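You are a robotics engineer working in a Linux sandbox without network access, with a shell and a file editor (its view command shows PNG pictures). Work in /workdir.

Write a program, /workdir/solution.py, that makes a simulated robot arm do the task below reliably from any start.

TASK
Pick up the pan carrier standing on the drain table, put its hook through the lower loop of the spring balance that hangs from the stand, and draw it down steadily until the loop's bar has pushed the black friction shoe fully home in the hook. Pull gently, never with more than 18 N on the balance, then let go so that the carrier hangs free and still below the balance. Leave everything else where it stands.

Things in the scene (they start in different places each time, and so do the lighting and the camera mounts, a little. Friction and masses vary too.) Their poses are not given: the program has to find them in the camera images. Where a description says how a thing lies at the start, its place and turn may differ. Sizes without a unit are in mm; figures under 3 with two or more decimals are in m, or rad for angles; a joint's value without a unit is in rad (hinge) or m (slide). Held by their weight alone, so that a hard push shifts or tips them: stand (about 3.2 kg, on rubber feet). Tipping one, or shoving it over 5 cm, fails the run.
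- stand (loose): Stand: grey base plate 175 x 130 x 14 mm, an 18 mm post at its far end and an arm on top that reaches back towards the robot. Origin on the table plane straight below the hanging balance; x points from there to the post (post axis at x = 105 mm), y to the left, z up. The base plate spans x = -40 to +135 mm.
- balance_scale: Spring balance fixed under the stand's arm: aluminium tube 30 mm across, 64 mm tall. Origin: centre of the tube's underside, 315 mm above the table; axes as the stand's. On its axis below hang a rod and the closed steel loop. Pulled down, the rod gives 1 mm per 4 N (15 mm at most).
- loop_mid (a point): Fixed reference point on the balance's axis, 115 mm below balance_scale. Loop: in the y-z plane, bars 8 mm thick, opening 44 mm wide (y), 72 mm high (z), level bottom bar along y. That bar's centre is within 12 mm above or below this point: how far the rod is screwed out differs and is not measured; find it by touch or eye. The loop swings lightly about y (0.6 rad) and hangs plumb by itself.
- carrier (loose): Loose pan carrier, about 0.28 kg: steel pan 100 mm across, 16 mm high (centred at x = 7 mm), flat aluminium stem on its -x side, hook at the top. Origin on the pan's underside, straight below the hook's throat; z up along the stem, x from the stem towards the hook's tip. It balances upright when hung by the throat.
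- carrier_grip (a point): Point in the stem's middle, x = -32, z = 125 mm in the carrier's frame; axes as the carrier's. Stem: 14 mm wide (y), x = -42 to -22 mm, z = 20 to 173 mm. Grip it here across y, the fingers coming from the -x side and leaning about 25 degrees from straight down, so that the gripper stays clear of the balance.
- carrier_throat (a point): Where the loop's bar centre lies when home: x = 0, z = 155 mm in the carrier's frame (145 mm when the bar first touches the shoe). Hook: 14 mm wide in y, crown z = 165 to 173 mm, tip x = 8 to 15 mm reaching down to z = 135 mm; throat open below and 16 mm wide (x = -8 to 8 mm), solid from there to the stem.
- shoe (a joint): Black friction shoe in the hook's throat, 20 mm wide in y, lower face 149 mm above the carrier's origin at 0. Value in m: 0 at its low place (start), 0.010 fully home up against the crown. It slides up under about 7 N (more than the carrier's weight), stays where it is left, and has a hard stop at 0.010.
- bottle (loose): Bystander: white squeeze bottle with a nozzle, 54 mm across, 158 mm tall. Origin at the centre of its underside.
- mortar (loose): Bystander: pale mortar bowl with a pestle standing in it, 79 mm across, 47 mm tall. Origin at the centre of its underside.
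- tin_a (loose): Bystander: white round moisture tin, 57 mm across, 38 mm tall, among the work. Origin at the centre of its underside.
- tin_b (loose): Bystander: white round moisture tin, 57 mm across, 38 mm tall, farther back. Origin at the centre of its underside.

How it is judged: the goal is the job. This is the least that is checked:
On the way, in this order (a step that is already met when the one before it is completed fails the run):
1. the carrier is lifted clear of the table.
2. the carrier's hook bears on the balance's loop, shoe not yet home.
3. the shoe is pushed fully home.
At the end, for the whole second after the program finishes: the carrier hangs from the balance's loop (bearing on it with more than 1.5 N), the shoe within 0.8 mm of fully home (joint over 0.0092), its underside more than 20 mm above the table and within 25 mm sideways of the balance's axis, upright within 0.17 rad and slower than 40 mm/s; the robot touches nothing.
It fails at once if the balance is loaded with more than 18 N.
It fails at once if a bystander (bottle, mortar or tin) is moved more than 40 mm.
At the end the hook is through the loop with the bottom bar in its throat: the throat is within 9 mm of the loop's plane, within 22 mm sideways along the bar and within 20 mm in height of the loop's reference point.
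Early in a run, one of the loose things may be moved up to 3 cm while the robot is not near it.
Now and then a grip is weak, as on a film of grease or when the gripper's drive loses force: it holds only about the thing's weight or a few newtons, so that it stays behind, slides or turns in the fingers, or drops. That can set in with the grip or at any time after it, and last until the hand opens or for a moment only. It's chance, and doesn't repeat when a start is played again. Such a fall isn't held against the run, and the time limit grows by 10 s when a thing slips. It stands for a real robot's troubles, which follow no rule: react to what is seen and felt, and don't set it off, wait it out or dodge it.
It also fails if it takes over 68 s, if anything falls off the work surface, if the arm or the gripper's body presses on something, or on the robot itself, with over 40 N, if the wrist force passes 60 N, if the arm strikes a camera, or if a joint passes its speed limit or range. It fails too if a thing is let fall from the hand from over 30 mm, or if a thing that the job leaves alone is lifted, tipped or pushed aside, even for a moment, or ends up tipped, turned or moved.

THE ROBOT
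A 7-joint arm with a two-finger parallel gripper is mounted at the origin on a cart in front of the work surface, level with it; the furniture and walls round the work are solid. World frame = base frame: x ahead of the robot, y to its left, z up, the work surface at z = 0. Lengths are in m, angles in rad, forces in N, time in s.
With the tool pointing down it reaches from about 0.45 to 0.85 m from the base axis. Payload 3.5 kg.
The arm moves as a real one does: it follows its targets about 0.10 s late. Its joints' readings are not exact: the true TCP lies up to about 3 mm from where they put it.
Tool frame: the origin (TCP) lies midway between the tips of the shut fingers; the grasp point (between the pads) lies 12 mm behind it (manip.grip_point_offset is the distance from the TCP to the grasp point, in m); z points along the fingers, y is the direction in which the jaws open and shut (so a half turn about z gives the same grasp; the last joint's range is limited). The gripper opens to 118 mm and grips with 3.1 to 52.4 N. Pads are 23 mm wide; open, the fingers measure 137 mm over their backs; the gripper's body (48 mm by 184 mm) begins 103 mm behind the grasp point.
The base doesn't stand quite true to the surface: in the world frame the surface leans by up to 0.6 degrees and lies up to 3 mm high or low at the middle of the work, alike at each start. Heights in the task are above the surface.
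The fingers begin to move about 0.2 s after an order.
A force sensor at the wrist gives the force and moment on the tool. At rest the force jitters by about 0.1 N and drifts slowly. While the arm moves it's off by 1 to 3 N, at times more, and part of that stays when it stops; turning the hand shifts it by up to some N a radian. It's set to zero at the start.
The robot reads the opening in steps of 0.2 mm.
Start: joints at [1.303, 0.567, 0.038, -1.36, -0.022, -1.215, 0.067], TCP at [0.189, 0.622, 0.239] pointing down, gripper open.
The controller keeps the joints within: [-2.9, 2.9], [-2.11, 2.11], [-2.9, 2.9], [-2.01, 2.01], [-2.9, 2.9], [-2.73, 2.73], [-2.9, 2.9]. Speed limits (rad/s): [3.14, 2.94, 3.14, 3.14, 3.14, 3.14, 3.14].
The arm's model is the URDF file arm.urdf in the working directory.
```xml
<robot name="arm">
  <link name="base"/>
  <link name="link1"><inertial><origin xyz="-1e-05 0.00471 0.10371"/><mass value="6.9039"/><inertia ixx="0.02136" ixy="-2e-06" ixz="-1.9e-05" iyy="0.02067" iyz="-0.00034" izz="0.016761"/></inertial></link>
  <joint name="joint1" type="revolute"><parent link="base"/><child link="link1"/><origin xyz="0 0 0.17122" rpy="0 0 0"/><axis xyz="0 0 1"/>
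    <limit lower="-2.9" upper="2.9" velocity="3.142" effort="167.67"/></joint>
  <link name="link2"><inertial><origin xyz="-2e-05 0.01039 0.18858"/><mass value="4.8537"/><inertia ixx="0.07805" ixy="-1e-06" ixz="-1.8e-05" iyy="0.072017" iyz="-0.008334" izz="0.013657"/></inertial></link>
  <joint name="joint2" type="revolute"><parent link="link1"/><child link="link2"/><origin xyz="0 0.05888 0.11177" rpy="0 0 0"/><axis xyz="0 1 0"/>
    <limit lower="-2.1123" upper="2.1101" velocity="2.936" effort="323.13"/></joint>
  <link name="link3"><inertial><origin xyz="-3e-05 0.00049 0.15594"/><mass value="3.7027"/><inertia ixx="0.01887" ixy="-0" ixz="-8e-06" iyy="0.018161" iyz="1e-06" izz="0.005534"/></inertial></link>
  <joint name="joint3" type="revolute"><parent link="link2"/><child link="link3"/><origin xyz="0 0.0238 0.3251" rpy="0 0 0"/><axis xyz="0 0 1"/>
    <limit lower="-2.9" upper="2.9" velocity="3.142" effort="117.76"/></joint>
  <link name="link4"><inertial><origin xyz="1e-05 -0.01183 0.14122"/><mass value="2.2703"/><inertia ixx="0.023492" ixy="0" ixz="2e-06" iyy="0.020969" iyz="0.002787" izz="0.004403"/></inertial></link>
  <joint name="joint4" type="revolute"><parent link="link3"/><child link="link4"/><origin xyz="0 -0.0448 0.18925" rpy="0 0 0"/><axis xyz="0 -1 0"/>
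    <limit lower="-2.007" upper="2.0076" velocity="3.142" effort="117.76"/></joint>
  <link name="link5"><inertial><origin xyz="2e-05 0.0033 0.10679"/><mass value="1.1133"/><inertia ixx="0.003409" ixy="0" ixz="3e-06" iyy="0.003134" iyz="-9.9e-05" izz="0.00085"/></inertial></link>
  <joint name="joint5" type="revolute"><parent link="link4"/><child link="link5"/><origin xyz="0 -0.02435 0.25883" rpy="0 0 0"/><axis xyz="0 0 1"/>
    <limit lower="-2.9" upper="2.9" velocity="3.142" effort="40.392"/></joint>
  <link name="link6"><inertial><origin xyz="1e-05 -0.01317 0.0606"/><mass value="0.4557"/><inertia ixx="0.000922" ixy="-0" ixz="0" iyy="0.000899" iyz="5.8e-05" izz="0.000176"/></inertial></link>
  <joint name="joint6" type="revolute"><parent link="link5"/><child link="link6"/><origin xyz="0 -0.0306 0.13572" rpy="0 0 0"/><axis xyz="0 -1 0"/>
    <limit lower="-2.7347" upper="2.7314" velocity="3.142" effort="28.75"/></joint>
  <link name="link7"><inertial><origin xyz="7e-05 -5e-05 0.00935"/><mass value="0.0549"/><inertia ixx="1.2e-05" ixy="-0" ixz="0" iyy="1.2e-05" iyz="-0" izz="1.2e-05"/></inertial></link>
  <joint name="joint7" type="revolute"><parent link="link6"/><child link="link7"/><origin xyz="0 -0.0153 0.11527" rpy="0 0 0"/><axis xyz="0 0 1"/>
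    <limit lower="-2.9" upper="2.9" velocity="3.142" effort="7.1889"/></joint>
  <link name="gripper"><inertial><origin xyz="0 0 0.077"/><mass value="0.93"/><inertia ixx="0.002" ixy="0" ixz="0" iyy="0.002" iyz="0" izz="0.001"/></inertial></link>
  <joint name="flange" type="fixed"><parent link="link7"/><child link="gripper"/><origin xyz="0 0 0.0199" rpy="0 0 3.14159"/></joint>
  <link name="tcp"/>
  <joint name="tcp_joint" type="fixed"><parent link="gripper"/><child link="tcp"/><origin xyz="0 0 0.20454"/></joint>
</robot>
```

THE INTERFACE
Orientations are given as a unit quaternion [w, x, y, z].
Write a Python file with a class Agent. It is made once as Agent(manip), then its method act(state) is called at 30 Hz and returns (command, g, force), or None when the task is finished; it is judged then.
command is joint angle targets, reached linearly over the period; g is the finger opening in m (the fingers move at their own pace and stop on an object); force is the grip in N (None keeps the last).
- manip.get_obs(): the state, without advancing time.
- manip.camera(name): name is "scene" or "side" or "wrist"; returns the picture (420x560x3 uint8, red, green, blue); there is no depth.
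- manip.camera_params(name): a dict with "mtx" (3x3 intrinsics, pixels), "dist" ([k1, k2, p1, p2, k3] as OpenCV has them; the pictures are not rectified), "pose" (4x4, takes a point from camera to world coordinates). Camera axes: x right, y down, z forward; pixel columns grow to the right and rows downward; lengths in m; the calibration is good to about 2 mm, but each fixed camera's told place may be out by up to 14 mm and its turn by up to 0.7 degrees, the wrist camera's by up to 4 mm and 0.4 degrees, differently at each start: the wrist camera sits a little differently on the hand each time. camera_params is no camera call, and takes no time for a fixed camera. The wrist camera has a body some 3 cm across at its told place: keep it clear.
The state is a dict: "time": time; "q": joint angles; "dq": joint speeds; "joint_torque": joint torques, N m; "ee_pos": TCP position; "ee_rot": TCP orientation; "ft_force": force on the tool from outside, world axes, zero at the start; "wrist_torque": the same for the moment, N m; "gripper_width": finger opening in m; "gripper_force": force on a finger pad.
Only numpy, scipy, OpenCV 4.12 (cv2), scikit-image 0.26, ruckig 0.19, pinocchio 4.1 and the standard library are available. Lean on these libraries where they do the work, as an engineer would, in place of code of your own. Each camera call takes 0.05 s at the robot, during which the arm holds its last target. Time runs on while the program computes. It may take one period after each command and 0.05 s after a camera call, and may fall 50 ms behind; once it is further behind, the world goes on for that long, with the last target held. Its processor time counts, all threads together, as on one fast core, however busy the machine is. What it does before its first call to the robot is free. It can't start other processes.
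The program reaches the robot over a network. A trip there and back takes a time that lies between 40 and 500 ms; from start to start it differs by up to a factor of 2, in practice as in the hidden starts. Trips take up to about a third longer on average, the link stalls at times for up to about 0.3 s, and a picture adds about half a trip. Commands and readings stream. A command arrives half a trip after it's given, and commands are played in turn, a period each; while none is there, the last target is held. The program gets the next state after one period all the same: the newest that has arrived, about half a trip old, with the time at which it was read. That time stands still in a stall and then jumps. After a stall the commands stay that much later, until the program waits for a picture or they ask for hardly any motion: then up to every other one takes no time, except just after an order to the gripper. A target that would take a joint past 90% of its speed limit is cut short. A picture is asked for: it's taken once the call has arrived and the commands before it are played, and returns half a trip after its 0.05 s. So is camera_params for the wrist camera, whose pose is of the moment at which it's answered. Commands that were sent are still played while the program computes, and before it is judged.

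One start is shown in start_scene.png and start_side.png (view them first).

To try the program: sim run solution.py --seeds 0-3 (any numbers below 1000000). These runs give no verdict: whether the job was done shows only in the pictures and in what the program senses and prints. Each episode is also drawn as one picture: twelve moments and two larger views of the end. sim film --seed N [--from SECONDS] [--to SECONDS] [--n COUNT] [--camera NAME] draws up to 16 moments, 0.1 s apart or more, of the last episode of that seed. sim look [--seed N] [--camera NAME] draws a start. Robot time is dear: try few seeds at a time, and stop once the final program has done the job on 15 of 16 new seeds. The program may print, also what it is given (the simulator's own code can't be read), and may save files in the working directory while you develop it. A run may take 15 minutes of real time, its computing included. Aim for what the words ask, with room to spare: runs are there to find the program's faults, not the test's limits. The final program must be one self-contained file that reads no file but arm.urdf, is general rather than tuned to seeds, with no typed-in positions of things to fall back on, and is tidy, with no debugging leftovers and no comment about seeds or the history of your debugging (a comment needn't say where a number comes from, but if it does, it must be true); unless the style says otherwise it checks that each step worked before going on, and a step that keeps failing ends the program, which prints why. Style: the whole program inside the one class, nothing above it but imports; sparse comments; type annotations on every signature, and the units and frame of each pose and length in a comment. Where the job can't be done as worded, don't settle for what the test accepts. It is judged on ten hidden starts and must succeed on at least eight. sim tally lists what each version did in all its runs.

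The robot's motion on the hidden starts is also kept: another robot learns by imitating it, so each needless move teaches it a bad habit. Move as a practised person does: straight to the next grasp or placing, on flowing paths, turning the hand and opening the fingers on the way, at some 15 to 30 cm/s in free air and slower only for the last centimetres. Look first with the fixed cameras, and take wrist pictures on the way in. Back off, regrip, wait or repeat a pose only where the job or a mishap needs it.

View /workdir/start_scene.png

View /workdir/start_side.png

```bash
cd /workdir; ls -la; sim --help; sim run --help; sim look --help; sim film --help; nproc; python -V
```

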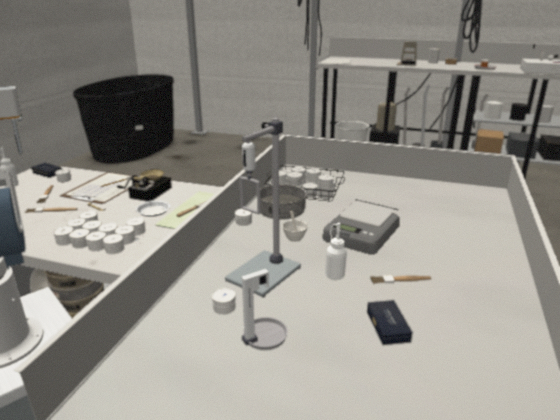

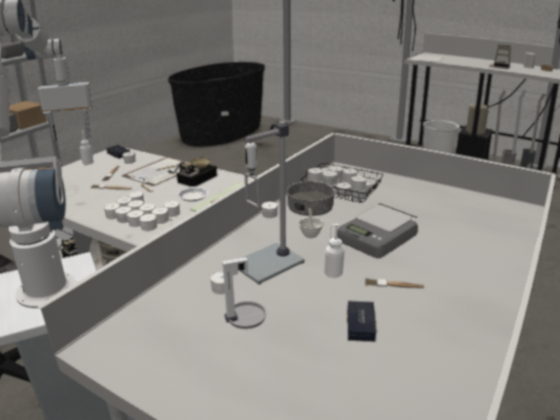

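```text
total 620
drwxr-xr-x  3 agent agent   4096 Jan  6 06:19 .
drwxr-xr-x 23 root  root    4096 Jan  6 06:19 ..
-rw-r--r--  1 agent agent   3471 Jan  1  1970 arm.urdf
drwxr-xr-x  2 agent agent   4096 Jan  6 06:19 pics
-rw-r--r--  1 agent agent 373147 Jan  1  1970 start_scene.png
-rw-r--r--  1 agent agent 238612 Jan  1  1970 start_side.png
usage: sim [-h] {run,look,film,tally} ...

positional arguments:
  {run,look,film,tally}

options:
  -h, --help            show this help message and exit
usage: sim run [-h] [--seeds SEEDS] [--film] program

positional arguments:
  program

options:
  -h, --help     show this help message and exit
  --seeds SEEDS
  --film
usage: sim look [-h] [--seed SEED] [--camera CAMERA]

options:
  -h, --help       show this help message and exit
  --seed SEED
  --camera CAMERA
usage: sim film [-h] [--seed SEED] [--from START] [--to STOP] [--n N]
                [--camera CAMERA]

options:
  -h, --help       show this help message and exit
  --seed SEED
  --from START
  --to STOP
  --n N
  --camera CAMERA
4
Python 3.13.15
```

```bash
cd /workdir; ls pics; for s in 1 2 3; do sim look --seed $s; done; sim look --seed 1 --camera wrist; ls pics; sim tally
mkdir -p dev data; cat > dev/probe.py <<'E'
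import numpy as np, cv2, pickle, time
class Agent:
    def __init__(s, manip):
        s.m=manip
    def act(s, st):
        d={'st':st}
        print(st, s.m.grip_point_offset, [a for a in dir(s.m) if not a.startswith('_')])
        for n in ['scene','side','wrist']:
            d[n]=s.m.camera(n); d[n+'_p']=s.m.camera_params(n)
            print(n, d[n+'_p'], s.m.get_obs()['time'])
        pickle.dump(d,open('data/p_%d.pkl'%int(time.time()*1000),'wb'))
        return None
E
sim run dev/probe.py --seeds 0-1; ls data pics
```

```text
picture: /workdir/pics/look_1.png
picture: /workdir/pics/look_2.png
picture: /workdir/pics/look_3.png
picture: /workdir/pics/look_4.png
look_1.png
look_2.png
look_3.png
look_4.png
no runs yet
seed 0: ran (2.38 s)
  peaks (forces smoothed over 0.04 s; joint_speed as a share of its limit): {'wrist_N': 0.02, 'joint_speed': 0.0}
  printed:
    {'time': 0.0, 'q': array([ 1.30278385,  0.56743309,  0.03863947, -1.36060339, -0.02201523,
           -1.21534669,  0.06703428]), 'dq': array([-7.11752806e-04, -2.88395689e-04, -7.43269857e-04,  8.50231414e-06,
            2.57078727e-04,  1.42198987e-03, -1.54751083e-04]), 'joint_torque': array([-9.76419464e-02, -3.93244208e+01, -1.66572727e+00,  1.52673845e+01,
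           -5.72372767e-01, -1.67672341e-03,  2.83154424e-02]), 'ee_pos': array([0.18872044, 0.62169721, 0.23776582]), 'ee_rot': array([ 3.92897639e-04,  8.03279611e-01,  5.95601706e-01, -5.66271812e-04]), 'ft_force': array([0., 0., 0.]), 'wrist_torque': array([-0.00275011, -0.00177888, -0.00413661]), 'gripper_force': 0.0, 'gripper_width': 0.117912} 0.0115 ['IKError', 'camera', 'camera_params', 'get_obs', 'grip_point_offset']
    scene {'mtx': array([[460.19437772,   0.        , 277.63119694],
           [  0.        , 460.19437772, 214.40987116],
           [  0.        ,   0.        ,   1.        ]]), 'dist': array([-0.02872881,  0.        ,  0.        ,  0.        ,  0.        ]), 'pose': array([[ 0.75606364, -0.30505379,  0.57905954, -0.0425031 ],
           [-0.65357389, -0.30489347,  0.69273454, -1.02177812],
           [-0.03476983, -0.9022096 , -0.42989406,  0.7010096 ],
           [ 0.        ,  0.        ,  0.        ,  1.        ]])} 0.1917
    side {'mtx': array([[490.66759234,   0.        , 279.6699134 ],
           [  0.        , 490.66759234, 212.55806885],
           [  0.        ,   0.        ,   1.        ]]), 'dist': array([-0.15964323,  0.        ,  0.        ,  0.        ,  0.        ]), 'pose': array([[ 0.86980893, -0.23527993,  0.43367705,  0.06733164],
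           [-0.49260415, -0.36457253,  0.79020758, -1.24333364],
           [-0.02781324, -0.90096072, -0.43300831,  0.75911377],
           [ 0.        ,  0.        ,  0.        ,  1.        ]])} 0.5167
    wrist {'mtx': array([[460.19761968,   0.        , 279.4582063 ],
           [  0.        , 460.19761968, 210.63508545],
           [  0.        ,   0.        ,   1.        ]]), 'dist': array([-0.13372076,  0.        ,  0.        ,  0.        ,  0.        ]), 'pose': array([[ 9.56778042e-01, -2.83085612e-01, -6.66206718e-02,
             2.18959508e-01],
           [-2.90818787e-01, -9.30972436e-01, -2.20714198e-01,
             6.86037173e-01],
           [ 4.59004594e-04,  2.30549041e-01, -9.73060599e-01,
             4.21133009e-01],
           [ 0.00000000e+00,  0.00000000e+00,  0.00000000e+00,
             1.00000000e+00]])} 0.9917
seed 1: ran (2.14 s)
  peaks (forces smoothed over 0.04 s; joint_speed as a share of its limit): {'wrist_N': 0.02, 'joint_speed': 0.0}
  printed:
    {'time': 0.0, 'q': array([ 1.30280579,  0.5674532 ,  0.03860888, -1.36062523, -0.02200904,
           -1.21528866,  0.06699092]), 'dq': array([-6.07459918e-04, -2.35290936e-05,  6.17433434e-04,  6.25493929e-04,
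            3.46604445e-04,  8.80628356e-04,  4.95776952e-05]), 'joint_torque': array([-9.35094618e-02, -3.92936712e+01, -1.65094481e+00,  1.53039885e+01,
           -5.44981405e-01,  1.01332812e-02,  2.78339862e-02]), 'ee_pos': array([0.18872266, 0.62170283, 0.23774604]), 'ee_rot': array([ 3.91552617e-04,  8.03268365e-01,  5.95616882e-01, -5.57274015e-04]), 'ft_force': array([0., 0., 0.]), 'wrist_torque': array([ 0.00408205, -0.00933953,  0.0027632 ]), 'gripper_force': 0.0, 'gripper_width': 0.117912} 0.0115 ['IKError', 'camera', 'camera_params', 'get_obs', 'grip_point_offset']
    scene {'mtx': array([[460.19437772,   0.        , 277.63119694],
           [  0.        , 460.19437772, 214.40987116],
           [  0.        ,   0.        ,   1.        ]]), 'dist': array([-0.02872881,  0.        ,  0.        ,  0.        ,  0.        ]), 'pose': array([[ 0.7615734 , -0.27992055,  0.58450872, -0.02288118],
           [-0.64806815, -0.32379816,  0.68932026, -1.00107339],
           [-0.00369206, -0.90376946, -0.42800366,  0.6959085 ],
           [ 0.        ,  0.        ,  0.        ,  1.        ]])} 0.1667
    side {'mtx': array([[490.66759234,   0.        , 279.6699134 ],
           [  0.        , 490.66759234, 212.55806885],
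           [  0.        ,   0.        ,   1.        ]]), 'dist': array([-0.15964323,  0.        ,  0.        ,  0.        ,  0.        ]), 'pose': array([[ 0.87446812, -0.23471092,  0.42451889,  0.08518544],
           [-0.48494735, -0.40230516,  0.7765157 , -1.2390929 ],
           [-0.01147057, -0.88490753, -0.46562547,  0.78322801],
           [ 0.        ,  0.        ,  0.        ,  1.        ]])} 0.4
    wrist {'mtx': array([[460.19761968,   0.        , 279.4582063 ],
           [  0.        , 460.19761968, 210.63508545],
           [  0.        ,   0.        ,   1.        ]]), 'dist': array([-0.13372076,  0.        ,  0.        ,  0.        ,  0.        ]), 'pose': array([[ 9.56778144e-01, -2.83085198e-01, -6.66209716e-02,
             2.18955216e-01],
           [-2.90818454e-01, -9.30972541e-01, -2.20714194e-01,
             6.86038980e-01],
           [ 4.58626013e-04,  2.30549124e-01, -9.73060579e-01,
             4.21133665e-01],
           [ 0.00000000e+00,  0.00000000e+00,  0.00000000e+00,
             1.00000000e+00]])} 0.7833
2 run
data:
p_1799216416564.pkl
p_1799216417382.pkl

pics:
look_1.png
look_2.png
look_3.png
look_4.png
```

View /workdir/pics/look_1.png

View /workdir/pics/look_2.png

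View /workdir/pics/look_3.png

View /workdir/pics/look_4.png

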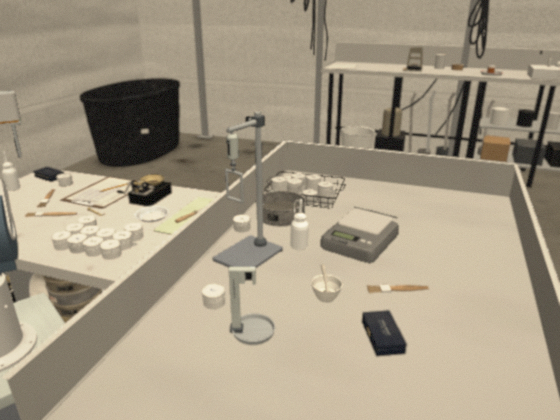

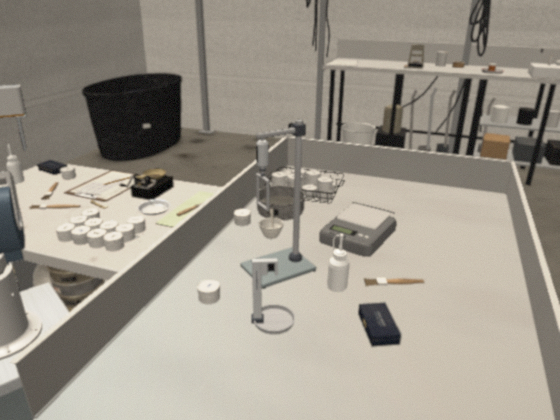

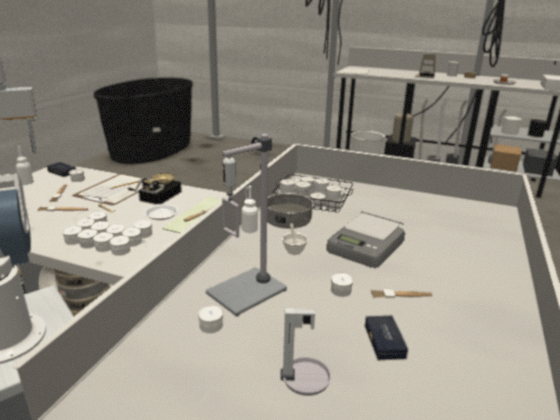

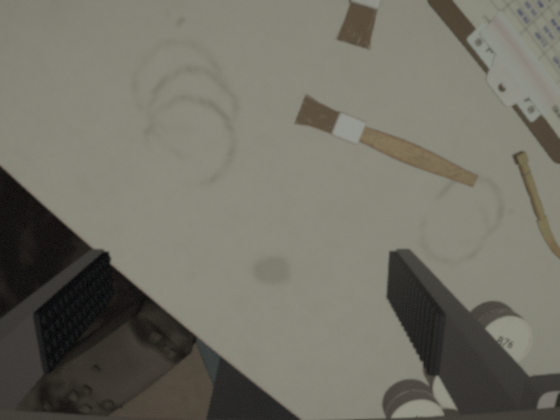

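```bash
cd /workdir; cat > dev/v.py <<'E'
import pickle,glob,cv2,numpy as np
rows=[]
for f in sorted(glob.glob('data/p_*.pkl')):
    d=pickle.load(open(f,'rb'))
    rows+= [cv2.resize(d[n][100:370,190:330],None,fx=3.5,fy=3.5,interpolation=cv2.INTER_CUBIC)[...,::-1] for n in ['scene','side']]
cv2.imwrite('pics/a.png',np.hstack(rows))
d=pickle.load(open(sorted(glob.glob('data/p_*.pkl'))[0],'rb'))
def bp(n,u,v,z=0):
    p=d[n+'_p'];x=cv2.undistortPoints(np.array([[[u,v]]],float),p['mtx'],p['dist'])[0,0]
    r=p['pose'][:3,:3]@np.r_[x,1];o=p['pose'][:3,3];return o+r*(z-o[2])/r[2]
for k,(u,v,z) in dict(pan=(266,333,.01),post=(276,260,.014),tin=(224,303,0.01),c1=(226,273,.014),c2=(262,290,.014),c3=(300,264,.014),rim1=(272,138,.1),rim1b=(272,160,0),rim2b=(130,330,0),rim2=(20,365,.1),rim3=(150,260,.1)).items(): print(k,bp('scene',u,v,z))
from scipy.spatial.transform import Rotation as R
T=np.eye(4);T[:3,:3]=R.from_quat(d['st']['ee_rot'],scalar_first=True).as_matrix();T[:3,3]=d['st']['ee_pos']
print(np.linalg.inv(T)@d['wrist_p']['pose'])
E
python dev/v.py
```

View /workdir/pics/a.png

```text
pan [ 0.4884433  -0.35575389  0.01      ]
post [ 0.70714507 -0.13209413  0.014     ]
tin [ 0.4804992  -0.20036434  0.01      ]
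c1 [ 0.55924023 -0.09542259  0.014     ]
c2 [ 0.58350179 -0.22255044  0.014     ]
c3 [ 0.74433378 -0.19294609  0.014     ]
rim1 [1.31082403 0.61015558 0.1       ]
rim1b [1.29561805 0.59326079 0.        ]
rim2b [ 0.2622781  -0.13346559  0.        ]
rim2 [ 0.02646171 -0.22111542  0.1       ]
rim3 [ 0.37493453 -0.03542738  0.1       ]
[[-3.53639958e-04 -9.73373623e-01 -2.29224050e-01  7.00942206e-02]
 [ 9.99999816e-01 -4.57218620e-04  3.98756814e-04  1.02341543e-02]
 [-4.92944869e-04 -2.29223867e-01  9.73373606e-01 -1.83483597e-01]
 [ 0.00000000e+00  0.00000000e+00  0.00000000e+00  1.00000000e+00]]
```

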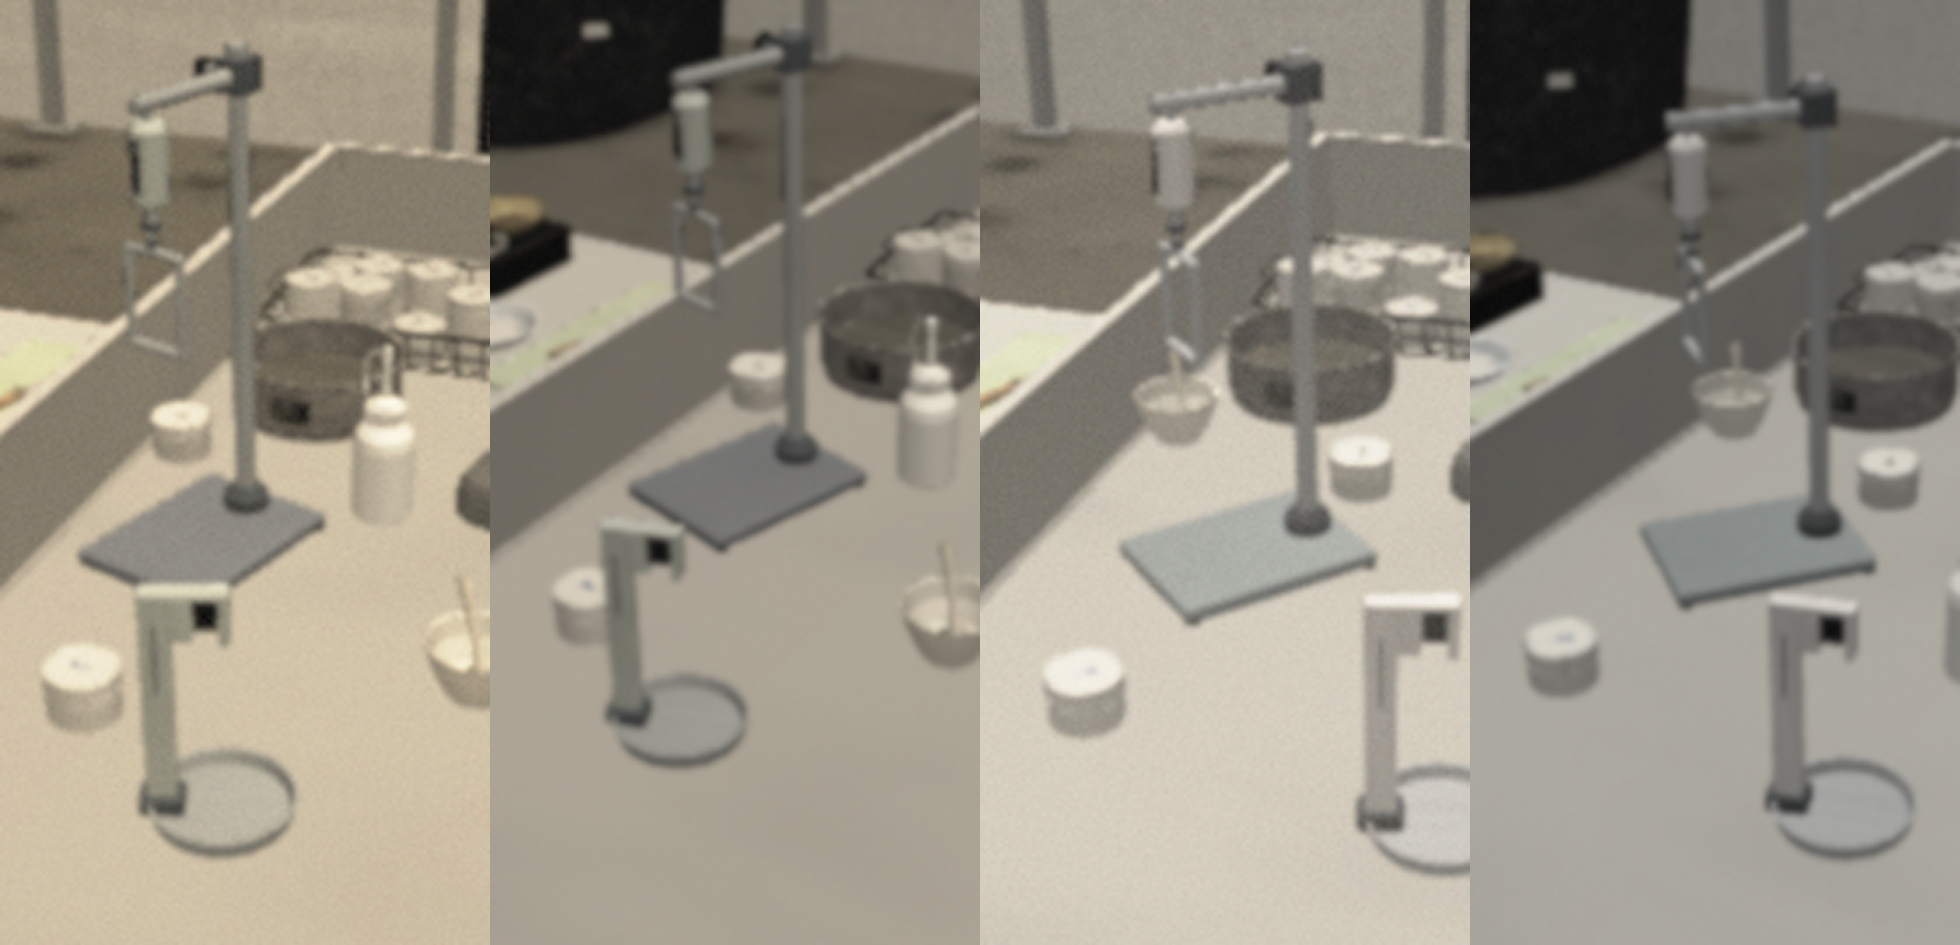

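```bash
cd /workdir; cat > dev/probe.py <<'E'
import numpy as np, cv2, pickle, time
class Agent:
    def __init__(s, manip):
        s.m=manip
    def act(s, st):
        d={'st':st}
        for n in ['scene','side']:
            d[n]=s.m.camera(n); d[n+'_p']=s.m.camera_params(n)
        print(s.m.get_obs()['time'])
        pickle.dump(d,open('data/p_%d.pkl'%int(time.time()*1000),'wb'))
        return None
E
sim run dev/probe.py --seeds 2-11 | grep -v peaks | paste - - -; cat > dev/v.py <<'E'
import pickle,glob,cv2,numpy as np
ims=[pickle.load(open(f,'rb'))['scene'][90:420,150:420,::-1] for f in sorted(glob.glob('data/p_*.pkl'))]
cv2.imwrite('pics/a.png',cv2.resize(np.vstack([np.hstack(ims[i:i+4]) for i in (0,4,8)]),None,fx=1.6,fy=1.6,interpolation=cv2.INTER_CUBIC))
E
python dev/v.py
```

View /workdir/pics/a.png

```text
seed 2: ran (1.9 s)	  printed:	    0.525
seed 3: ran (1.79 s)	  printed:	    0.425
seed 4: ran (1.82 s)	  printed:	    0.4333
seed 5: ran (1.91 s)	  printed:	    0.5417
seed 6: ran (1.76 s)	  printed:	    0.4
seed 7: ran (1.76 s)	  printed:	    0.4
seed 8: ran (1.82 s)	  printed:	    0.45
seed 9: ran (1.66 s)	  printed:	    0.3167
seed 10: ran (1.67 s)	  printed:	    0.325
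seed 11: ran (1.79 s)	  printed:	    0.425
10 run
```

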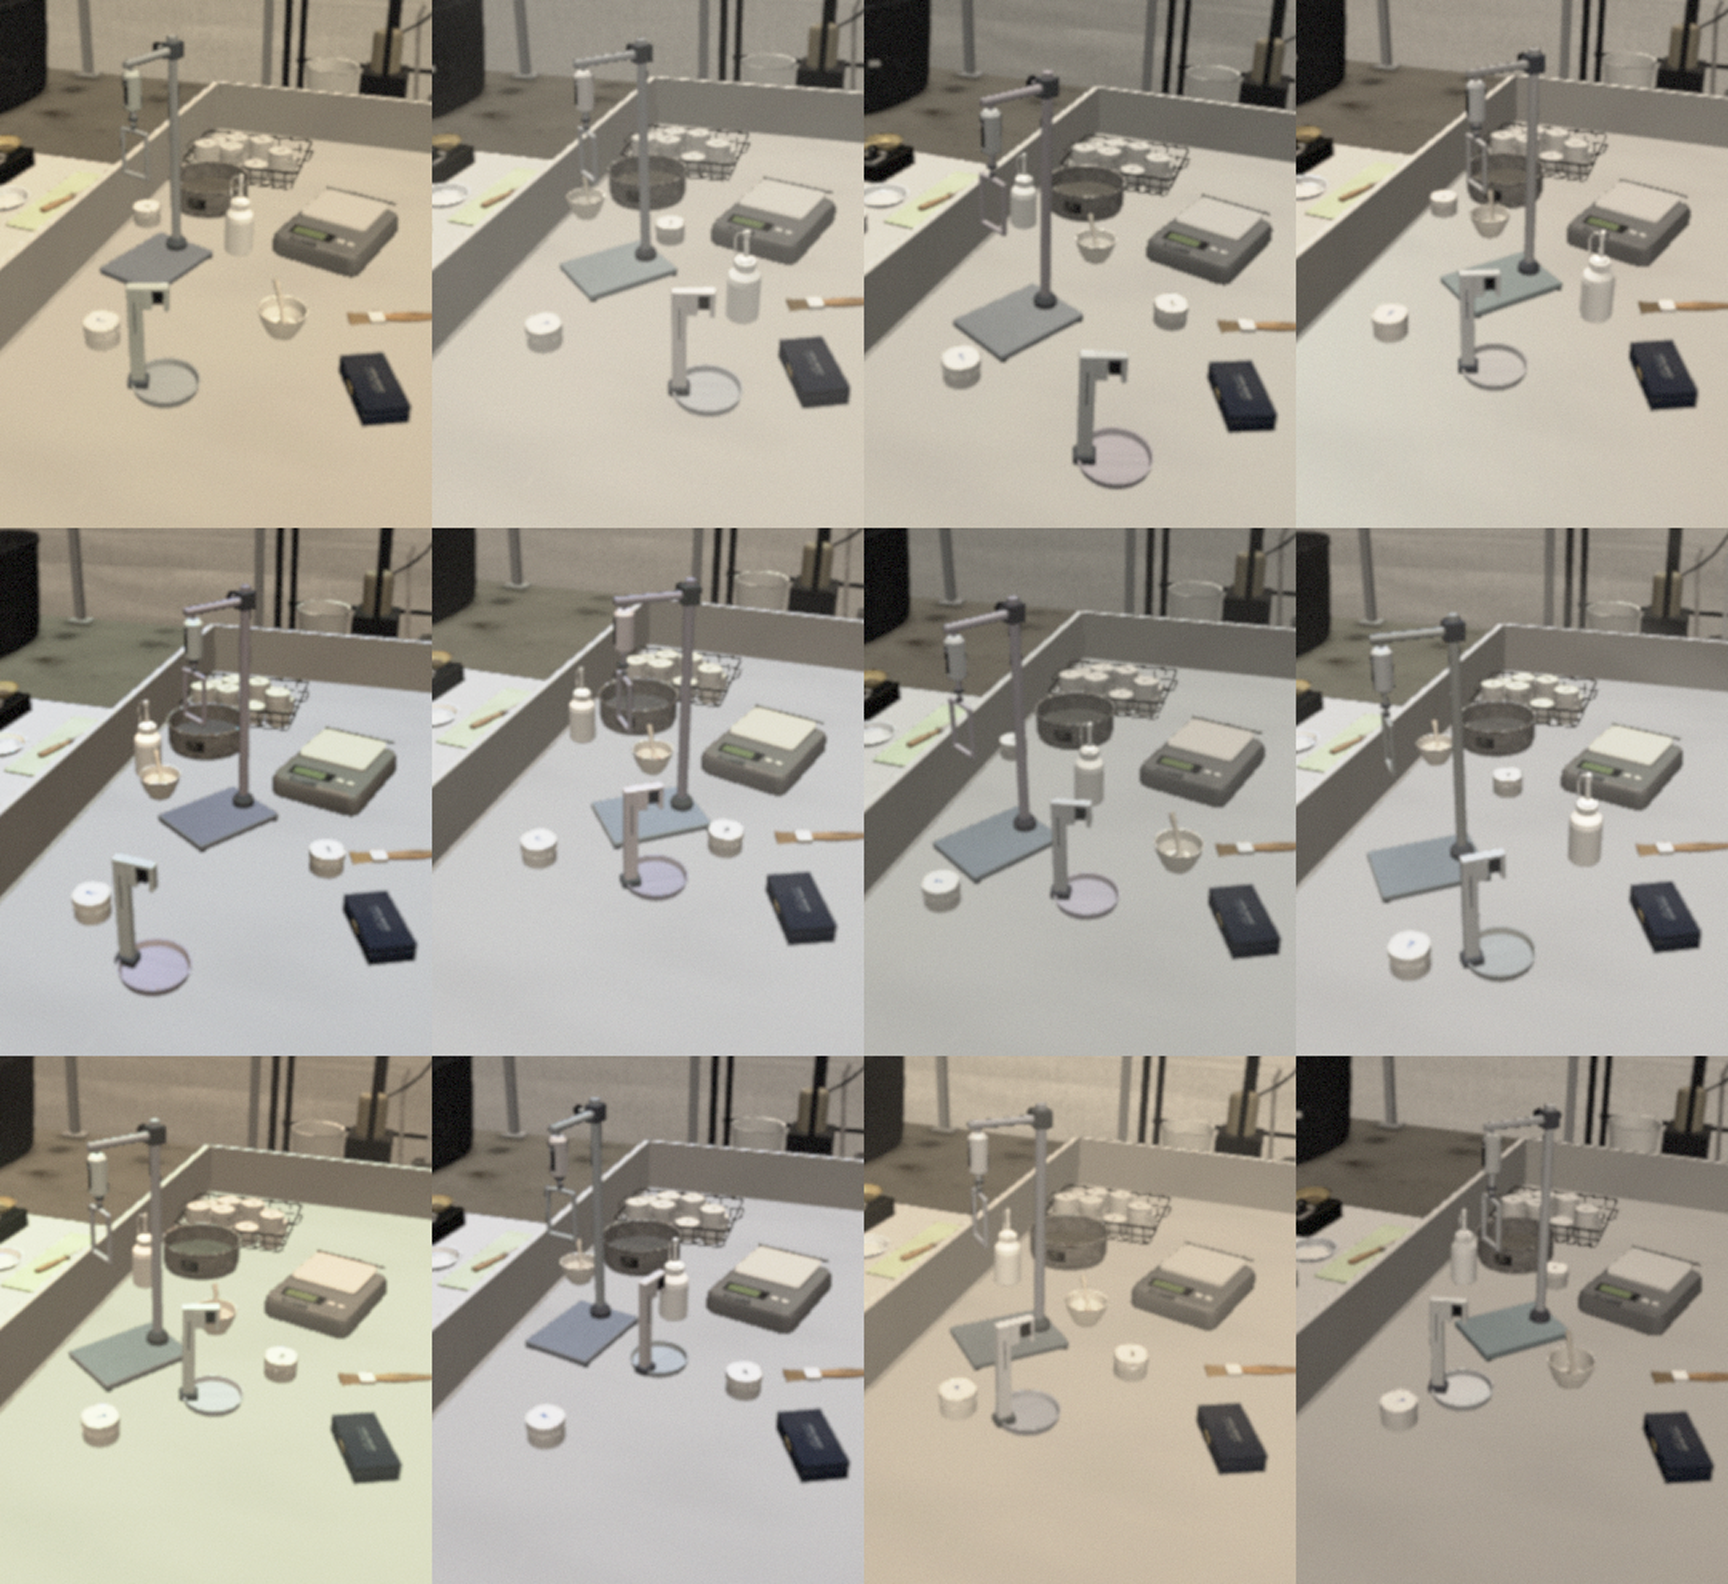

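```bash
cd /workdir; cat > dev/vis.py <<'E'
import numpy as np, cv2
from scipy.spatial.transform import Rotation
from scipy.ndimage import maximum_filter

class Vis:
    # (kind, geometry in mm)
    STAND = (
        ("box", (-40, -65, 3), (135, 65, 14)),
        ("rod", (105, 0, 35), (105, 0, 380), 9),
        ("rod", (-8, 0, 397), (90, 0, 397), 6),
        ("rod", (0, 0, 315), (0, 0, 379), 15),
    )
    CARRIER = (
        ("plate", ((-42, 20), (-42, 173), (15, 173), (15, 135), (8, 135), (8, 149), (-8, 149), (-8, 135), (-22, 135), (-22, 20)), 7),
        ("box", (-8, -10, 149), (8, 10, 163)),
        ("ring", (7, 0, 16), 49),
    )
    @staticmethod
    def pose(p, rotvec):
        T = np.eye(4); T[:3, :3] = Rotation.from_rotvec(rotvec).as_matrix(); T[:3, 3] = p
        return T
    def view(self, img, par, pose):
        K = par['mtx']
        im = cv2.undistort(img, K, par['dist']).astype(np.float32)
        im = cv2.GaussianBlur(np.log(im + 20), (0, 0), 0.8)
        gx = cv2.Sobel(im, cv2.CV_32F, 1, 0, scale=1/8); gy = cv2.Sobel(im, cv2.CV_32F, 0, 1, scale=1/8)
        return dict(K=K, T=pose, gx=gx, gy=gy, P=K @ np.linalg.inv(pose)[:3], img=cv2.undistort(img, K, par['dist']))
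    def edges(self, model, eye, step):
        eye = eye*1000; segs = []
        for kind, *g in model:
            if kind == 'rod':
                a, b = np.array(g[0], float), np.array(g[1], float)
                ax = (b-a)/np.linalg.norm(b-a); e = eye-a; e = e-ax*(e@ax); d = np.linalg.norm(e); e/=d
                for s in (-1, 1):
                    o = g[2]*(e*g[2]/d + s*np.cross(ax, e)*np.sqrt(1-(g[2]/d)**2)); segs.append((a+o, b+o))
            elif kind == 'ring':
                n = int(2*np.pi*g[1]/step); t = np.linspace(0, 2*np.pi, n+1)
                p = np.array(g[0]) + g[1]*np.c_[np.cos(t), np.sin(t), 0*t]
                segs += list(zip(p[:-1], p[1:]))
            else:
                if kind == 'box':
                    lo, hi = g; poly = np.array([(lo[0], lo[2]), (lo[0], hi[2]), (hi[0], hi[2]), (hi[0], lo[2])], float); ys = (lo[1], hi[1])
                else:
                    poly = np.array(g[0], float); ys = (-g[1], g[1])
                nxt = np.roll(poly, -1, 0); d = nxt-poly
                front = (np.c_[-d[:, 1], d[:, 0]]*(eye[[0, 2]]-poly)).sum(1) > 0
                for i, (a, b) in enumerate(zip(poly, nxt)):
                    for y, seen in zip(ys, (eye[1] < ys[0], eye[1] > ys[1])):
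                        if seen or front[i]: segs.append((np.array([a[0], y, a[1]]), np.array([b[0], y, b[1]])))
                    if front[i] or front[i-1]: segs.append((np.array([a[0], ys[0], a[1]]), np.array([a[0], ys[1], a[1]])))
        P, D = [], []
        for a, b in segs:
            L = np.linalg.norm(b-a); n = max(1, round(L/step))
            P.append(a+np.outer((np.arange(n)+.5)/n, b-a)); D.append(np.tile((b-a)/L, (n, 1)))
        return np.vstack(P)/1000, np.vstack(D)
    def project(self, view, T, p, d=None):
        M = view['P']@T; h = p@M[:, :3].T+M[:, 3]; uv = h[:, :2]/h[:, 2:]
        if d is None: return uv
        dh = d@M[:, :3].T; t = dh[:, :2]-uv*dh[:, 2:]; t /= np.linalg.norm(t, axis=1, keepdims=True)+1e-12
        return uv, np.c_[-t[:, 1], t[:, 0]]
    def response(self, view, tol):
        gx, gy = view['gx'], view['gy']; one = np.ones((1, 3), np.float32)
        xx, yy, xy = (cv2.GaussianBlur(cv2.transform(a, one), (0, 0), 1) for a in (gx*gx, gy*gy, gx*gy))
        out = np.zeros((8, 422, 562), np.float32); den = xx+yy+0.002
        ker = cv2.getStructuringElement(cv2.MORPH_ELLIPSE, (2*tol+1,)*2)
        for k in range(8):
            r = np.maximum(((xx-yy)*np.float32(np.cos(k*np.pi/4))+xy*np.float32(2*np.sin(k*np.pi/4)))/den, 0)
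            out[k, 1:-1, 1:-1] = cv2.blur(cv2.dilate(r*r, ker), (tol+1|1,)*2)
        return out
    def scores(self, view, resp, model, yaw, xy, step):
        T = self.pose((*xy.mean(0), 0), (0, 0, yaw))
        p, d = self.edges(model, (np.linalg.inv(T)@view['T'])[:3, 3], step)
        _, n = self.project(view, T, p, d)
        k = np.round(np.arctan2(n[:, 1], n[:, 0])*8/np.pi).astype(np.int32) % 8
        P = view['P']; a = (p@T[:3, :3].T@P[:, :3].T+P[:, 3]).astype(np.float32); b = (xy@P[:, :2].T).astype(np.float32)
        w = 1/(a[:, 2, None]+b[:, 2])
        u = np.clip((a[:, 0, None]+b[:, 0])*w+1.5, 0, 561).astype(np.int32); v = np.clip((a[:, 1, None]+b[:, 1])*w+1.5, 0, 421).astype(np.int32)
        return resp.take(u+562*v+(k*422*562)[:, None]).mean(0)
    def refine(self, view, model, T0, sig, step, ranges):
        T = T0.copy(); x = np.zeros(6)
        p, d = self.edges(model, (np.linalg.inv(T)@view['T'])[:3, 3], step)
        for R in ranges:
            uv, n = self.project(view, T, p, d)
            s = np.arange(-R-1, R+1.1, .5); q = (uv[:, None]+s[None, :, None]*n[:, None]).astype(np.float32)
            g = np.linalg.norm(cv2.remap(view['gx'], q, None, cv2.INTER_LINEAR)*n[:, None, :1]+cv2.remap(view['gy'], q, None, cv2.INTER_LINEAR)*n[:, None, 1:], axis=2)
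            c = g[:, 1:-1]; pk = (c > g[:, :-2]) & (c >= g[:, 2:])
            sc = pk*c**2/(c**2+.03**2)*np.exp(-(s[1:-1]/R)**2); j = sc.argmax(1); i = np.arange(len(j))
            l, m, r = g[i, j], g[i, j+1], g[i, j+2]
            e = s[j+1]+.25*(l-r)/np.minimum(l-2*m+r, -1e-9); w = sc[i, j]; e[w == 0] = 0
            J = np.stack([((self.project(view, T0@self.pose((x+dx)[:3], (x+dx)[3:]), p)-uv)*n).sum(1)/1e-5 for dx in np.eye(6)*1e-5], 1)
            dx = np.zeros(6)
            for _ in range(4):
                ww = w/(1+((e-J@dx)/max(.7, R/3))**2)/4
                dx = np.linalg.solve(J.T@(J*ww[:, None])+np.diag(1/np.square(sig)), J.T@(ww*e)-x/np.square(sig))
            x += dx; T = T0@self.pose(x[:3], x[3:])
        return T, np.mean(w*(abs(e) < 1.2))
    def draw(self, view, model, T, im, f, step=3, col=(255, 0, 0)):
        p, d = self.edges(model, (np.linalg.inv(T)@view['T'])[:3, 3], step)
        for u in self.project(view, T, p): cv2.circle(im, tuple(np.round((u+.5)*f-.5).astype(int).tolist()), 1, col, -1)
E
cat > dev/t1.py <<'E'
import sys,pickle,glob,time; sys.path.insert(0,'dev')
from vis import *
np.set_printoptions(precision=3,suppress=True)
V=Vis(); out=[]; res=[]
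gx,gy=np.meshgrid(np.arange(.2,.9,.01),np.arange(-.7,.7,.01),indexing='ij'); G=np.c_[gx.ravel(),gy.ravel()]
r=np.hypot(*G.T); az=np.arctan2(G[:,1],G[:,0]); yaws=np.arange(-1.8,1.81,.2)
for f in sorted(glob.glob('data/p_*.pkl')):
    d=pickle.load(open(f,'rb')); t=time.process_time()
    vs=[V.view(d[n],d[n+'_p'],d[n+'_p']['pose']) for n in ('scene','side')]; rs=[V.response(v,1) for v in vs]
    ims=[cv2.resize(v['img'],None,fx=2,fy=2,interpolation=cv2.INTER_CUBIC) for v in vs]; row=[]
    for model,step in((V.STAND,20),(V.CARRIER,12)):
        S=np.zeros((2,len(yaws),len(G)),np.float32)
        for i,y in enumerate(yaws):
            m=(r>.42)&(r<.88)&(abs(y-az)<1.1)
            for c in (0,1): S[c,i,m]=V.scores(vs[c],rs[c],model,y,G[m],step)
        S=S.reshape(2,len(yaws),*gx.shape); tot=maximum_filter(S,(1,3,7,7)).sum(0)+.2*S.sum(0)
        k,i,j=np.unravel_index(tot.argmax(),tot.shape); t2=tot.copy(); t2[:,max(i-10,0):i+11,j-10:j+11]=0
        s='%.2f/%.2f '%(tot.max(),t2.max()); Ts=[]
        for c in (0,1):
            sub=S[c,k-1:k+2,i-3:i+4,j-3:j+4]; a,b,e=np.unravel_index(sub.argmax(),sub.shape)
            T=V.pose((gx[i-3+b,0],gy[0,j-3+e],0),(0,0,yaws[k-1+a]))
            T,q=V.refine(vs[c],model,T,[.03,.03,.01,.01,.01,.3],5,[4,3,2,2,1.5]); V.draw(vs[c],model,T,ims[c],2,8); Ts.append(T)
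            s+=' %s yaw %.2f q %.2f'%(T[:3,3],np.arctan2(T[1,0],T[0,0]),q)
        print(s,'r %.3f rel %.2f'%(np.hypot(*T[:2,3]),np.arctan2(T[1,0],T[0,0])-np.arctan2(T[1,3],T[0,3]))); row.append(Ts)
    print('t',time.process_time()-t); out.append(ims[0][200:820,380:720,::-1]); res.append(row)
pickle.dump(res,open('data/poses.pk','wb'))
cv2.imwrite('pics/a.png',np.vstack([np.hstack(out[:6]),np.hstack(out[6:12])]))
E
OMP_NUM_THREADS=1 python dev/t1.py
```

View /workdir/pics/a.png

```text
1.24/0.76  [ 0.631 -0.048 -0.002] yaw 0.22 q 0.71 [ 0.63  -0.058 -0.012] yaw 0.22 q 0.73 r 0.633 rel 0.31
1.22/0.74  [ 0.472 -0.319 -0.002] yaw -0.64 q 0.69 [ 0.47  -0.332 -0.007] yaw -0.29 q 0.53 r 0.575 rel 0.32
t 0.42410322999999994
1.15/0.79  [ 0.633 -0.088 -0.004] yaw -0.22 q 0.74 [ 0.611 -0.097 -0.008] yaw -0.20 q 0.64 r 0.619 rel -0.04
1.21/0.82  [ 0.542 -0.449  0.004] yaw -0.78 q 0.70 [ 0.535 -0.446 -0.01 ] yaw -0.43 q 0.60 r 0.696 rel 0.26
t 0.267099132
1.35/0.78  [ 0.497 -0.174 -0.009] yaw 0.07 q 0.73 [ 0.504 -0.184 -0.009] yaw 0.08 q 0.71 r 0.537 rel 0.43
1.38/1.01  [ 0.458 -0.494 -0.008] yaw -0.71 q 0.69 [ 0.463 -0.502 -0.004] yaw -0.57 q 0.58 r 0.683 rel 0.26
t 0.2827749569999999
1.24/0.79  [ 0.63  -0.148 -0.013] yaw -0.18 q 0.72 [ 0.63  -0.162  0.005] yaw -0.16 q 0.64 r 0.651 rel 0.09
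1.23/0.85  [ 0.501 -0.339 -0.002] yaw -0.64 q 0.66 [ 0.516 -0.336  0.001] yaw -0.57 q 0.62 r 0.616 rel 0.01
t 0.2584594170000001
1.33/0.83  [ 0.675 -0.142 -0.007] yaw -0.08 q 0.78 [ 0.672 -0.14   0.006] yaw -0.09 q 0.71 r 0.686 rel 0.12
1.26/0.89  [ 0.398 -0.368 -0.003] yaw -1.10 q 0.58 [ 0.397 -0.359 -0.001] yaw -1.13 q 0.59 r 0.535 rel -0.40
t 0.2804525339999999
1.20/0.72  [ 0.627 -0.188 -0.001] yaw -0.36 q 0.68 [ 0.63  -0.197 -0.003] yaw -0.38 q 0.61 r 0.660 rel -0.08
1.17/0.98  [ 0.549 -0.346  0.006] yaw -0.64 q 0.55 [ 0.562 -0.343 -0.004] yaw -0.43 q 0.64 r 0.659 rel 0.12
t 0.2935983149999999
1.19/0.79  [ 0.51  -0.097 -0.005] yaw -0.04 q 0.71 [ 0.507 -0.119  0.007] yaw -0.04 q 0.62 r 0.521 rel 0.20
1.24/0.97  [ 0.564 -0.309 -0.001] yaw -0.65 q 0.66 [ 0.568 -0.313  0.001] yaw -0.81 q 0.55 r 0.649 rel -0.30
t 0.29695264900000007
1.26/0.83  [ 0.465 -0.173  0.002] yaw -0.40 q 0.66 [ 0.462 -0.161  0.001] yaw -0.38 q 0.70 r 0.489 rel -0.04
1.24/0.96  [ 0.452 -0.416 -0.004] yaw -0.55 q 0.64 [ 0.444 -0.417 -0.004] yaw -0.37 q 0.56 r 0.609 rel 0.38
t 0.2763489109999999
1.23/0.71  [ 0.543 -0.107 -0.006] yaw -0.06 q 0.69 [ 0.529 -0.115 -0.003] yaw -0.09 q 0.66 r 0.541 rel 0.13
1.18/0.92  [ 0.605 -0.298 -0.008] yaw -0.74 q 0.59 [ 0.592 -0.311 -0.004] yaw -0.62 q 0.55 r 0.669 rel -0.14
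t 0.29559451700000006
1.14/0.77  [ 0.59  -0.06   0.001] yaw 0.32 q 0.72 [ 0.579 -0.065 -0.006] yaw 0.32 q 0.65 r 0.583 rel 0.43
1.09/0.75  [ 0.667 -0.208  0.001] yaw 0.26 q 0.64 [ 0.652 -0.215 -0.002] yaw 0.22 q 0.50 r 0.687 rel 0.53
t 0.2900107999999997
1.19/0.71  [ 0.575 -0.075  0.002] yaw -0.26 q 0.67 [ 0.551 -0.078  0.006] yaw -0.27 q 0.54 r 0.557 rel -0.12
0.79/0.71  [ 0.71  -0.114 -0.002] yaw -0.66 q 0.47 [ 0.719 -0.051 -0.003] yaw -0.51 q 0.49 r 0.720 rel -0.44
t 0.3129792520000003
1.22/0.71  [ 0.65  -0.129 -0.005] yaw -0.21 q 0.67 [ 0.668 -0.112  0.006] yaw -0.19 q 0.67 r 0.678 rel -0.03
0.89/0.83  [ 0.499 -0.242 -0.003] yaw -0.77 q 0.54 [ 0.528 -0.205  0.002] yaw -0.80 q 0.55 r 0.566 rel -0.43
t 0.300447369
```

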